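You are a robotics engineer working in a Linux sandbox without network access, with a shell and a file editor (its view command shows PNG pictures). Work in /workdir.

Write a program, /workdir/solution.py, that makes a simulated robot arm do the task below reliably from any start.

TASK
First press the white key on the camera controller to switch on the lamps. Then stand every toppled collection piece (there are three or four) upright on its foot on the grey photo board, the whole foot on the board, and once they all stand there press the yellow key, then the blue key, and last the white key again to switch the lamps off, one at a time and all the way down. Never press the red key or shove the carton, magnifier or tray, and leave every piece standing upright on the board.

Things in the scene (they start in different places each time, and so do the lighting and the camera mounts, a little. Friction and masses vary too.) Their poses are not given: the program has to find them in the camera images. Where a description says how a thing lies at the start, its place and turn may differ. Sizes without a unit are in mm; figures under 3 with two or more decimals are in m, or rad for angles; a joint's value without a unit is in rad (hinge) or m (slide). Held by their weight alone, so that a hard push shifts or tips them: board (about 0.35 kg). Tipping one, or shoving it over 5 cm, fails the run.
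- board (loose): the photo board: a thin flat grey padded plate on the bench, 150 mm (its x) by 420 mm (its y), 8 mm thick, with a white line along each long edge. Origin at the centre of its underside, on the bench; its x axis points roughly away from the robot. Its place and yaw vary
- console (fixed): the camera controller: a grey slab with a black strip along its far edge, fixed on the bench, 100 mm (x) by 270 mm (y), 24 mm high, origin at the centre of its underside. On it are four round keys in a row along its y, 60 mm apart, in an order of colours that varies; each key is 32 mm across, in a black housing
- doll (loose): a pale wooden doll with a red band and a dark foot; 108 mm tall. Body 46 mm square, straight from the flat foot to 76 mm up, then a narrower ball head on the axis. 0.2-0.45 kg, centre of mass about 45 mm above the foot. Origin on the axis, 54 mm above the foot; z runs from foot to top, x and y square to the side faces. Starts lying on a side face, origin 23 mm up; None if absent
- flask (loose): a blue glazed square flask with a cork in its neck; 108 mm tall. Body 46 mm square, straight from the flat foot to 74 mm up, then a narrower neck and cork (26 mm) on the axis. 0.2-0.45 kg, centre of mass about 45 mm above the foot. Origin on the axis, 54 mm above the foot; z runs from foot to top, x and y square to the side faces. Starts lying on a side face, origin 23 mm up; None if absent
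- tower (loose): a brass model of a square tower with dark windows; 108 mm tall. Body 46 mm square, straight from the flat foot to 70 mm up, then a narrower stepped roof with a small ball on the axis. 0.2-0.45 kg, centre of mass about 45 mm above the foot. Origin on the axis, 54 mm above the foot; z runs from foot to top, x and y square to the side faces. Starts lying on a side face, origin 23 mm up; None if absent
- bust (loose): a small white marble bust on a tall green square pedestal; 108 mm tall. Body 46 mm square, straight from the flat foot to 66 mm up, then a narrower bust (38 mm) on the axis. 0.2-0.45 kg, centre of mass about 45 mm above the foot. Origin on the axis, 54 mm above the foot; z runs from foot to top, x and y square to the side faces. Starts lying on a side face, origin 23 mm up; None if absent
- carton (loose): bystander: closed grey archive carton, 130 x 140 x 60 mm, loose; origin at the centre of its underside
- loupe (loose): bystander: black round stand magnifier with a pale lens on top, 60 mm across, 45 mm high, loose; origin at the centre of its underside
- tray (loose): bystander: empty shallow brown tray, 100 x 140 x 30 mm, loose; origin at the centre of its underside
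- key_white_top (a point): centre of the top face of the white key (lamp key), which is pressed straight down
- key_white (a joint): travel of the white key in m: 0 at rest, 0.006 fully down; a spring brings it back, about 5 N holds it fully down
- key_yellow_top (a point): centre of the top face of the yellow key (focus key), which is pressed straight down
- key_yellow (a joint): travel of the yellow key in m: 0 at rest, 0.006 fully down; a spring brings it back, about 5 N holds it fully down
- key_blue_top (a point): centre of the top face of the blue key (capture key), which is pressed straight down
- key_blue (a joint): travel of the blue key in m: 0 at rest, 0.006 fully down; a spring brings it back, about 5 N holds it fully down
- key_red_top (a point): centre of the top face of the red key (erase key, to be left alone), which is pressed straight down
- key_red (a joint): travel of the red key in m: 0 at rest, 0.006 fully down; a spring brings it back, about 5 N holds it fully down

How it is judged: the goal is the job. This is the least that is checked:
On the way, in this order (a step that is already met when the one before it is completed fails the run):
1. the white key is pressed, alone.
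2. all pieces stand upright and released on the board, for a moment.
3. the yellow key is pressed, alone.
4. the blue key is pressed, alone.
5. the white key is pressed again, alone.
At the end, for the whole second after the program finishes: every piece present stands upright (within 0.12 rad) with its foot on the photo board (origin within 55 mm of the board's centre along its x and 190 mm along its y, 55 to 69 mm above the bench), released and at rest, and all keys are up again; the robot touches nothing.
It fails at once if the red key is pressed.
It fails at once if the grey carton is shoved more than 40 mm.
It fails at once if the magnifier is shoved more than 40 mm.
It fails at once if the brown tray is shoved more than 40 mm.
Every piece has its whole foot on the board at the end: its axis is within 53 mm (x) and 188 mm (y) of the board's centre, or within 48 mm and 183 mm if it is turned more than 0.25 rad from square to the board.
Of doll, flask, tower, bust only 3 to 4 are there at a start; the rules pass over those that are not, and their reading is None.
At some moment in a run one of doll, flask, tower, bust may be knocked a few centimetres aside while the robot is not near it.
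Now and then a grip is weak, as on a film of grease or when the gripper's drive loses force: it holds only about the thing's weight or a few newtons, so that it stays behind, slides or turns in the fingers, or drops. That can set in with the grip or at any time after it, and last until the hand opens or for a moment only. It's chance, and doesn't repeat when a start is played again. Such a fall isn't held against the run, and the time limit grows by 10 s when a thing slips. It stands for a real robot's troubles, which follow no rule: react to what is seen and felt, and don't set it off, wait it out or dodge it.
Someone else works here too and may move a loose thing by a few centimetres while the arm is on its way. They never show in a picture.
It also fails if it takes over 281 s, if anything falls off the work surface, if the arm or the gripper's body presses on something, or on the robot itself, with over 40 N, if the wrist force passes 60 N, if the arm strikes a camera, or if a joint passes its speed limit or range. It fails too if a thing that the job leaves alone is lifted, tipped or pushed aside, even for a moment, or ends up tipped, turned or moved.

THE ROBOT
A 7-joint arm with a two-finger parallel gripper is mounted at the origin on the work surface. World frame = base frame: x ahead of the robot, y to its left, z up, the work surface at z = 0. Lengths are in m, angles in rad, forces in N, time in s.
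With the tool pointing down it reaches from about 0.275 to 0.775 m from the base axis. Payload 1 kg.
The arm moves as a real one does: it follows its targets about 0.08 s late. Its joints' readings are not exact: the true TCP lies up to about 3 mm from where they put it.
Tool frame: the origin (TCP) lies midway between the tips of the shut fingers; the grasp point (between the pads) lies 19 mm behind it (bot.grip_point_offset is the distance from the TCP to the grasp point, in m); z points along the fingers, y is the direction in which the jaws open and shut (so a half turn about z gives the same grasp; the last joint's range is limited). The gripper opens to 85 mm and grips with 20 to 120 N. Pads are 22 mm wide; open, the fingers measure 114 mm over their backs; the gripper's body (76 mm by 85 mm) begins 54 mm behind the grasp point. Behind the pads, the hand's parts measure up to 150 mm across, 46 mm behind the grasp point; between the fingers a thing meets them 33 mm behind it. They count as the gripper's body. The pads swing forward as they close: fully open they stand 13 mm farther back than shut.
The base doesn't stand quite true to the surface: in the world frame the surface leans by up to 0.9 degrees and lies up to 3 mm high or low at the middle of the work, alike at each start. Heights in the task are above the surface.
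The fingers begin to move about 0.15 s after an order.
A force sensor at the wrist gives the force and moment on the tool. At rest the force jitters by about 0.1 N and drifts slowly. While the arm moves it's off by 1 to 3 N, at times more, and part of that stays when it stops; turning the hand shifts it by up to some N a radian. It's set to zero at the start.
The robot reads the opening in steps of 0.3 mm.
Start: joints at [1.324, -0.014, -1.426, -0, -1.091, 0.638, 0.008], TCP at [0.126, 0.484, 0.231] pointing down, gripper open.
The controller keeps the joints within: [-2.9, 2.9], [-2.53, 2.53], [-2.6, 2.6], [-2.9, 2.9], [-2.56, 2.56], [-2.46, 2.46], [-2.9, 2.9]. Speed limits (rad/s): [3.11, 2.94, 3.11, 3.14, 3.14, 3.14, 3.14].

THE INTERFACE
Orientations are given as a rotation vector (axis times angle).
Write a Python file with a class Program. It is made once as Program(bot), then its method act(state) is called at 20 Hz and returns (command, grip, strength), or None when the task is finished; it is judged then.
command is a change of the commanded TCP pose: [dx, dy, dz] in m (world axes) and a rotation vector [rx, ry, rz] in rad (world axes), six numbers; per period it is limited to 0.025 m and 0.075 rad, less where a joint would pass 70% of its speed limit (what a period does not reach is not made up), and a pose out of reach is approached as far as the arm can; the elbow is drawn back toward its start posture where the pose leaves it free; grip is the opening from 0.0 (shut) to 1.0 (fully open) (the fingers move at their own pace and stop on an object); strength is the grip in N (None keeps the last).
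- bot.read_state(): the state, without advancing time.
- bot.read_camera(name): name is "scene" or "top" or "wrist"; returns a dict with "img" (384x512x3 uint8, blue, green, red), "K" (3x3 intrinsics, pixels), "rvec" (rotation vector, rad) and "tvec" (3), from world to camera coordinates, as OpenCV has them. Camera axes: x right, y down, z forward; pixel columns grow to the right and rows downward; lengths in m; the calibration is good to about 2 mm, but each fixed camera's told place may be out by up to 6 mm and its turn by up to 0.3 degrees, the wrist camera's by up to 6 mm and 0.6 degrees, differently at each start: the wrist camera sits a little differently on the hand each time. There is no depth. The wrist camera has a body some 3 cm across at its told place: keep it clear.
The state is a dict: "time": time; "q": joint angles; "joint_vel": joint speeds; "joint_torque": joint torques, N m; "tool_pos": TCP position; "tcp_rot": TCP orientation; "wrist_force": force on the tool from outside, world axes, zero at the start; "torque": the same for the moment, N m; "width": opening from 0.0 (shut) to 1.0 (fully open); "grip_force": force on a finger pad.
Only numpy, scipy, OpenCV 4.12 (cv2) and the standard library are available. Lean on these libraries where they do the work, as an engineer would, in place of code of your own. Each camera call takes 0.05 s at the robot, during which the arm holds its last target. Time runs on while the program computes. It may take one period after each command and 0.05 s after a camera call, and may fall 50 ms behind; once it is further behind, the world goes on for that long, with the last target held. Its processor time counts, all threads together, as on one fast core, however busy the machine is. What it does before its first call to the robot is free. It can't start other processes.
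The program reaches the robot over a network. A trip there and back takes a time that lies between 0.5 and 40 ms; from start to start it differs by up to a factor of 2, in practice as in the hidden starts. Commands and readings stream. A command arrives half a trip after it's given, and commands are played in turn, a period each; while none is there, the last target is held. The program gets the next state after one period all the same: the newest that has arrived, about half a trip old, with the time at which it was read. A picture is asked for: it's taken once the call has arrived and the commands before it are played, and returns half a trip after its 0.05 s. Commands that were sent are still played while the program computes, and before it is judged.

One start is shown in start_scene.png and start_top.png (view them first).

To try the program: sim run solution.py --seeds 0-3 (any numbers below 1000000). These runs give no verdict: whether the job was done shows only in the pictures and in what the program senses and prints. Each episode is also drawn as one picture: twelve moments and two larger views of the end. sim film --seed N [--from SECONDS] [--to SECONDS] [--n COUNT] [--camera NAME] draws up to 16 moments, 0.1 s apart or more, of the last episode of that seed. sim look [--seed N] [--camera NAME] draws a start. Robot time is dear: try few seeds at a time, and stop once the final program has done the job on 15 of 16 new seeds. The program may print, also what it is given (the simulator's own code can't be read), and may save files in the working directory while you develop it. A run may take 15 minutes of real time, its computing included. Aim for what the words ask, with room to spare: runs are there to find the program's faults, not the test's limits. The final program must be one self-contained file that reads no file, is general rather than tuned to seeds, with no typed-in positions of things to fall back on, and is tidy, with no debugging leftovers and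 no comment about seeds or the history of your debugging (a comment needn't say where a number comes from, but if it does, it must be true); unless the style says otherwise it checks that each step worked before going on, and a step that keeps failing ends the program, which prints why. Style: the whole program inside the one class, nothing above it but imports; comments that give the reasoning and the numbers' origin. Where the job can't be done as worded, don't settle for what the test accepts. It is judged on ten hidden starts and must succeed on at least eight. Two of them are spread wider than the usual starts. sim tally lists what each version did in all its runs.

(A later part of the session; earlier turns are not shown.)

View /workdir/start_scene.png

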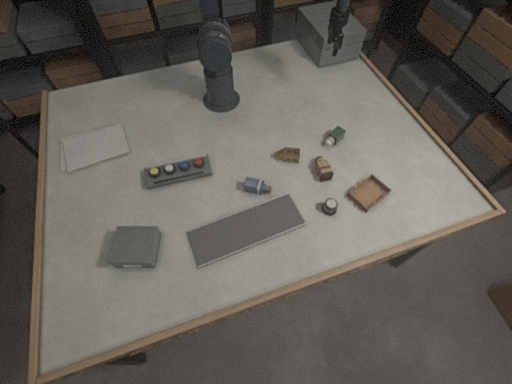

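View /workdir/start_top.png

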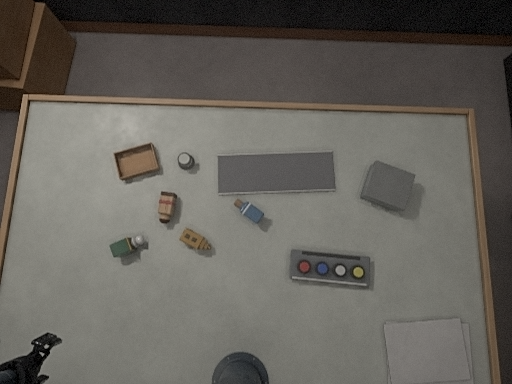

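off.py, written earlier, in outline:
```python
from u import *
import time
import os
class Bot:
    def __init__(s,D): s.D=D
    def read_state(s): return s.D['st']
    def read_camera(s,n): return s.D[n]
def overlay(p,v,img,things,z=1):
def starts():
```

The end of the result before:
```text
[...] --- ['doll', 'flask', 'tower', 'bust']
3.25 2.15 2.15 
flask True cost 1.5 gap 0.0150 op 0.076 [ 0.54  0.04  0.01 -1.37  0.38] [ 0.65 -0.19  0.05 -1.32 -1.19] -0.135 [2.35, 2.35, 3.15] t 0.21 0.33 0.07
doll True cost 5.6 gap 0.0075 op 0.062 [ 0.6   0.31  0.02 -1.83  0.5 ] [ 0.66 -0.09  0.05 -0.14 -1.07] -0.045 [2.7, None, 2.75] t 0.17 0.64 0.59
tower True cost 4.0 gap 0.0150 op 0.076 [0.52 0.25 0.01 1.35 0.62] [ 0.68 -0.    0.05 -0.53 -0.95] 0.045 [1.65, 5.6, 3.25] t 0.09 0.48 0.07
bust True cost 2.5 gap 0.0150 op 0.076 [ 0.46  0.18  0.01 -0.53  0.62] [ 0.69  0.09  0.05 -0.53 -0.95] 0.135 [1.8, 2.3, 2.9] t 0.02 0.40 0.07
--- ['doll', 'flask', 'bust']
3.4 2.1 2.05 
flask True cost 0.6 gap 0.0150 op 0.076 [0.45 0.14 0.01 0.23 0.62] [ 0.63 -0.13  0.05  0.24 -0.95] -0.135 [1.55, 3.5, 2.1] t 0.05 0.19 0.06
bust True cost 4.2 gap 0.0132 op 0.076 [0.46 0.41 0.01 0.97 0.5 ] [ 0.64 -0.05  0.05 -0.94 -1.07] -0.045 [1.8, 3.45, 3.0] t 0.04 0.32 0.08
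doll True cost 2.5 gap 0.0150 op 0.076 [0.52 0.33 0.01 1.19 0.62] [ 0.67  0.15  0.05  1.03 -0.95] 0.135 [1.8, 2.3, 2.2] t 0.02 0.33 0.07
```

```bash
cd /workdir; cat > t.py <<'E'
from off import *
p=Program(Bot(starts()[0]))
for a,b in (([0.47,0.44,0.075,-0.5,0.62],[0.68,-0.14,0.08,-0.14,-0.95]),([0.46,0.02,0.075,2.79,0.62],[0.66,-0.23,0.08,-0.42,-0.95]),([ 0.59,-0.05,0.11,-0.03,-1.07],p.PARK)):
    q=None
    for x in np.linspace(a,b,12):
        q=p.joints_for(x,q);print(x.round(2),None if q is None else (q.round(2),np.hypot(*p.forward(q)[0][5,:2]).round(2)))
E
python3 t.py
```

```text
[ 0.47  0.44  0.08 -0.5   0.62] (array([ 0.45,  0.81, -0.91,  0.51, -0.75,  1.03,  0.97]), np.float64(0.72))
[ 0.49  0.39  0.08 -0.47  0.48] (array([ 0.44,  0.7 , -1.  ,  0.37, -0.8 ,  0.94,  0.91]), np.float64(0.7))
[ 0.51  0.33  0.08 -0.43  0.33] (array([ 0.42,  0.6 , -1.1 ,  0.25, -0.84,  0.83,  0.85]), np.float64(0.67))
[ 0.53  0.28  0.08 -0.4   0.19] (array([ 0.4 ,  0.49, -1.21,  0.14, -0.87,  0.71,  0.8 ]), np.float64(0.64))
[ 0.55  0.23  0.08 -0.37  0.05] (array([ 0.38,  0.38, -1.33,  0.03, -0.88,  0.59,  0.75]), np.float64(0.6))
[ 0.57  0.18  0.08 -0.34 -0.09] (array([ 0.35,  0.27, -1.46, -0.06, -0.88,  0.45,  0.7 ]), np.float64(0.57))
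[ 0.58  0.12  0.08 -0.3  -0.24] (array([ 0.31,  0.16, -1.6 , -0.15, -0.87,  0.32,  0.66]), np.float64(0.53))
[ 0.6   0.07  0.08 -0.27 -0.38] (array([ 0.25,  0.07, -1.74, -0.22, -0.84,  0.17,  0.61]), np.float64(0.5))
[ 0.62  0.02  0.08 -0.24 -0.52] (array([ 0.18, -0.01, -1.87, -0.28, -0.79,  0.03,  0.56]), np.float64(0.47))
[ 0.64 -0.03  0.08 -0.21 -0.66] (array([ 0.08, -0.06, -1.98, -0.31, -0.72, -0.12,  0.48]), np.float64(0.45))
[ 0.66 -0.09  0.08 -0.17 -0.81] (array([-0.06, -0.07, -2.06, -0.23, -0.62, -0.27,  0.29]), np.float64(0.44))
[ 0.68 -0.14  0.08 -0.14 -0.95] (array([-0.04,  0.14, -1.99, -0.9 , -1.02, -0.92,  0.95]), np.float64(0.43))
[0.46 0.02 0.08 2.79 0.62] (array([ 0.51, -0.48, -2.32, -0.57, -1.26, -0.31, -2.03]), np.float64(0.3))
[ 0.48 -0.    0.08  2.5   0.48] (array([ 0.37, -0.28, -2.1 , -0.45, -1.11, -0.01, -1.97]), np.float64(0.37))
[ 0.5  -0.03  0.08  2.21  0.33] (array([ 0.22, -0.09, -1.88, -0.32, -1.03,  0.2 , -1.9 ]), np.float64(0.44))
[ 0.51 -0.05  0.08  1.91  0.19] (array([ 0.06,  0.06, -1.7 , -0.19, -0.98,  0.35, -1.81]), np.float64(0.49))
[ 0.53 -0.07  0.08  1.62  0.05] (array([-0.09,  0.18, -1.56, -0.05, -0.95,  0.45, -1.7 ]), np.float64(0.53))
[ 0.55 -0.09  0.08  1.33 -0.09] (array([-0.23,  0.24, -1.49,  0.09, -0.92,  0.5 , -1.58]), np.float64(0.56))
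[ 0.57 -0.12  0.08  1.04 -0.24] (array([-0.36,  0.25, -1.5 ,  0.24, -0.88,  0.48, -1.45]), np.float64(0.56))
[ 0.59 -0.14  0.08  0.75 -0.38] (array([-0.47,  0.21, -1.59,  0.38, -0.83,  0.41, -1.32]), np.float64(0.55))
[ 0.61 -0.16  0.08  0.46 -0.52] (array([-0.54,  0.12, -1.74,  0.51, -0.74,  0.3 , -1.2 ]), np.float64(0.52))
[ 0.62 -0.18  0.08  0.16 -0.66] (array([-0.55,  0.01, -1.93,  0.62, -0.6 ,  0.17, -1.07]), np.float64(0.49))
[ 0.64 -0.21  0.08 -0.13 -0.81] (array([-0.47, -0.07, -2.1 ,  0.64, -0.41,  0.01, -0.84]), np.float64(0.46))
[ 0.66 -0.23  0.08 -0.42 -0.95] (array([-0.55,  0.2 , -1.95,  1.18, -1.16, -1.05, -1.25]), np.float64(0.45))
[ 0.59 -0.05  0.11 -0.03 -1.07] (array([ 0.  , -0.42, -2.42, -0.42, -0.84, -0.77,  0.43]), np.float64(0.32))
[ 0.56 -0.02  0.12  0.04 -0.97] (array([ 0.19, -0.23, -2.28, -0.77, -1.48, -1.3 ,  0.84]), np.float64(0.3))
[ 0.53  0.    0.13  0.11 -0.88] (array([ 0.28, -0.03, -2.24, -1.16, -2.02, -1.88,  1.26]), np.float64(0.28))
[ 0.49  0.03  0.13  0.18 -0.78] None
[ 0.46  0.05  0.14  0.25 -0.68] (array([-0.09, -0.89, -2.4 ,  0.25, -1.09, -0.11, -0.41]), np.float64(0.27))
[ 0.43  0.08  0.15  0.32 -0.58] (array([ 0.01, -0.87, -2.33,  0.19, -1.18, -0.05, -0.34]), np.float64(0.27))
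[ 0.4   0.1   0.16  0.4  -0.49] (array([ 0.13, -0.85, -2.26,  0.13, -1.25,  0.02, -0.28]), np.float64(0.27))
[ 0.37  0.13  0.17  0.47 -0.39] (array([ 0.26, -0.81, -2.19,  0.08, -1.29,  0.1 , -0.21]), np.float64(0.27))
[ 0.34  0.15  0.18  0.54 -0.29] (array([ 0.39, -0.76, -2.12,  0.04, -1.31,  0.18, -0.15]), np.float64(0.28))
[ 0.3   0.18  0.18  0.61 -0.19] (array([ 0.52, -0.69, -2.04,  0.02, -1.33,  0.27, -0.08]), np.float64(0.29))
[ 0.27  0.2   0.19  0.68 -0.1 ] (array([ 0.65, -0.62, -1.97,  0.  , -1.34,  0.36, -0.03]), np.float64(0.31))
[0.24 0.23 0.2  0.75 0.  ] (array([ 0.78, -0.52, -1.88,  0.  , -1.34,  0.44,  0.03]), np.float64(0.33))
```

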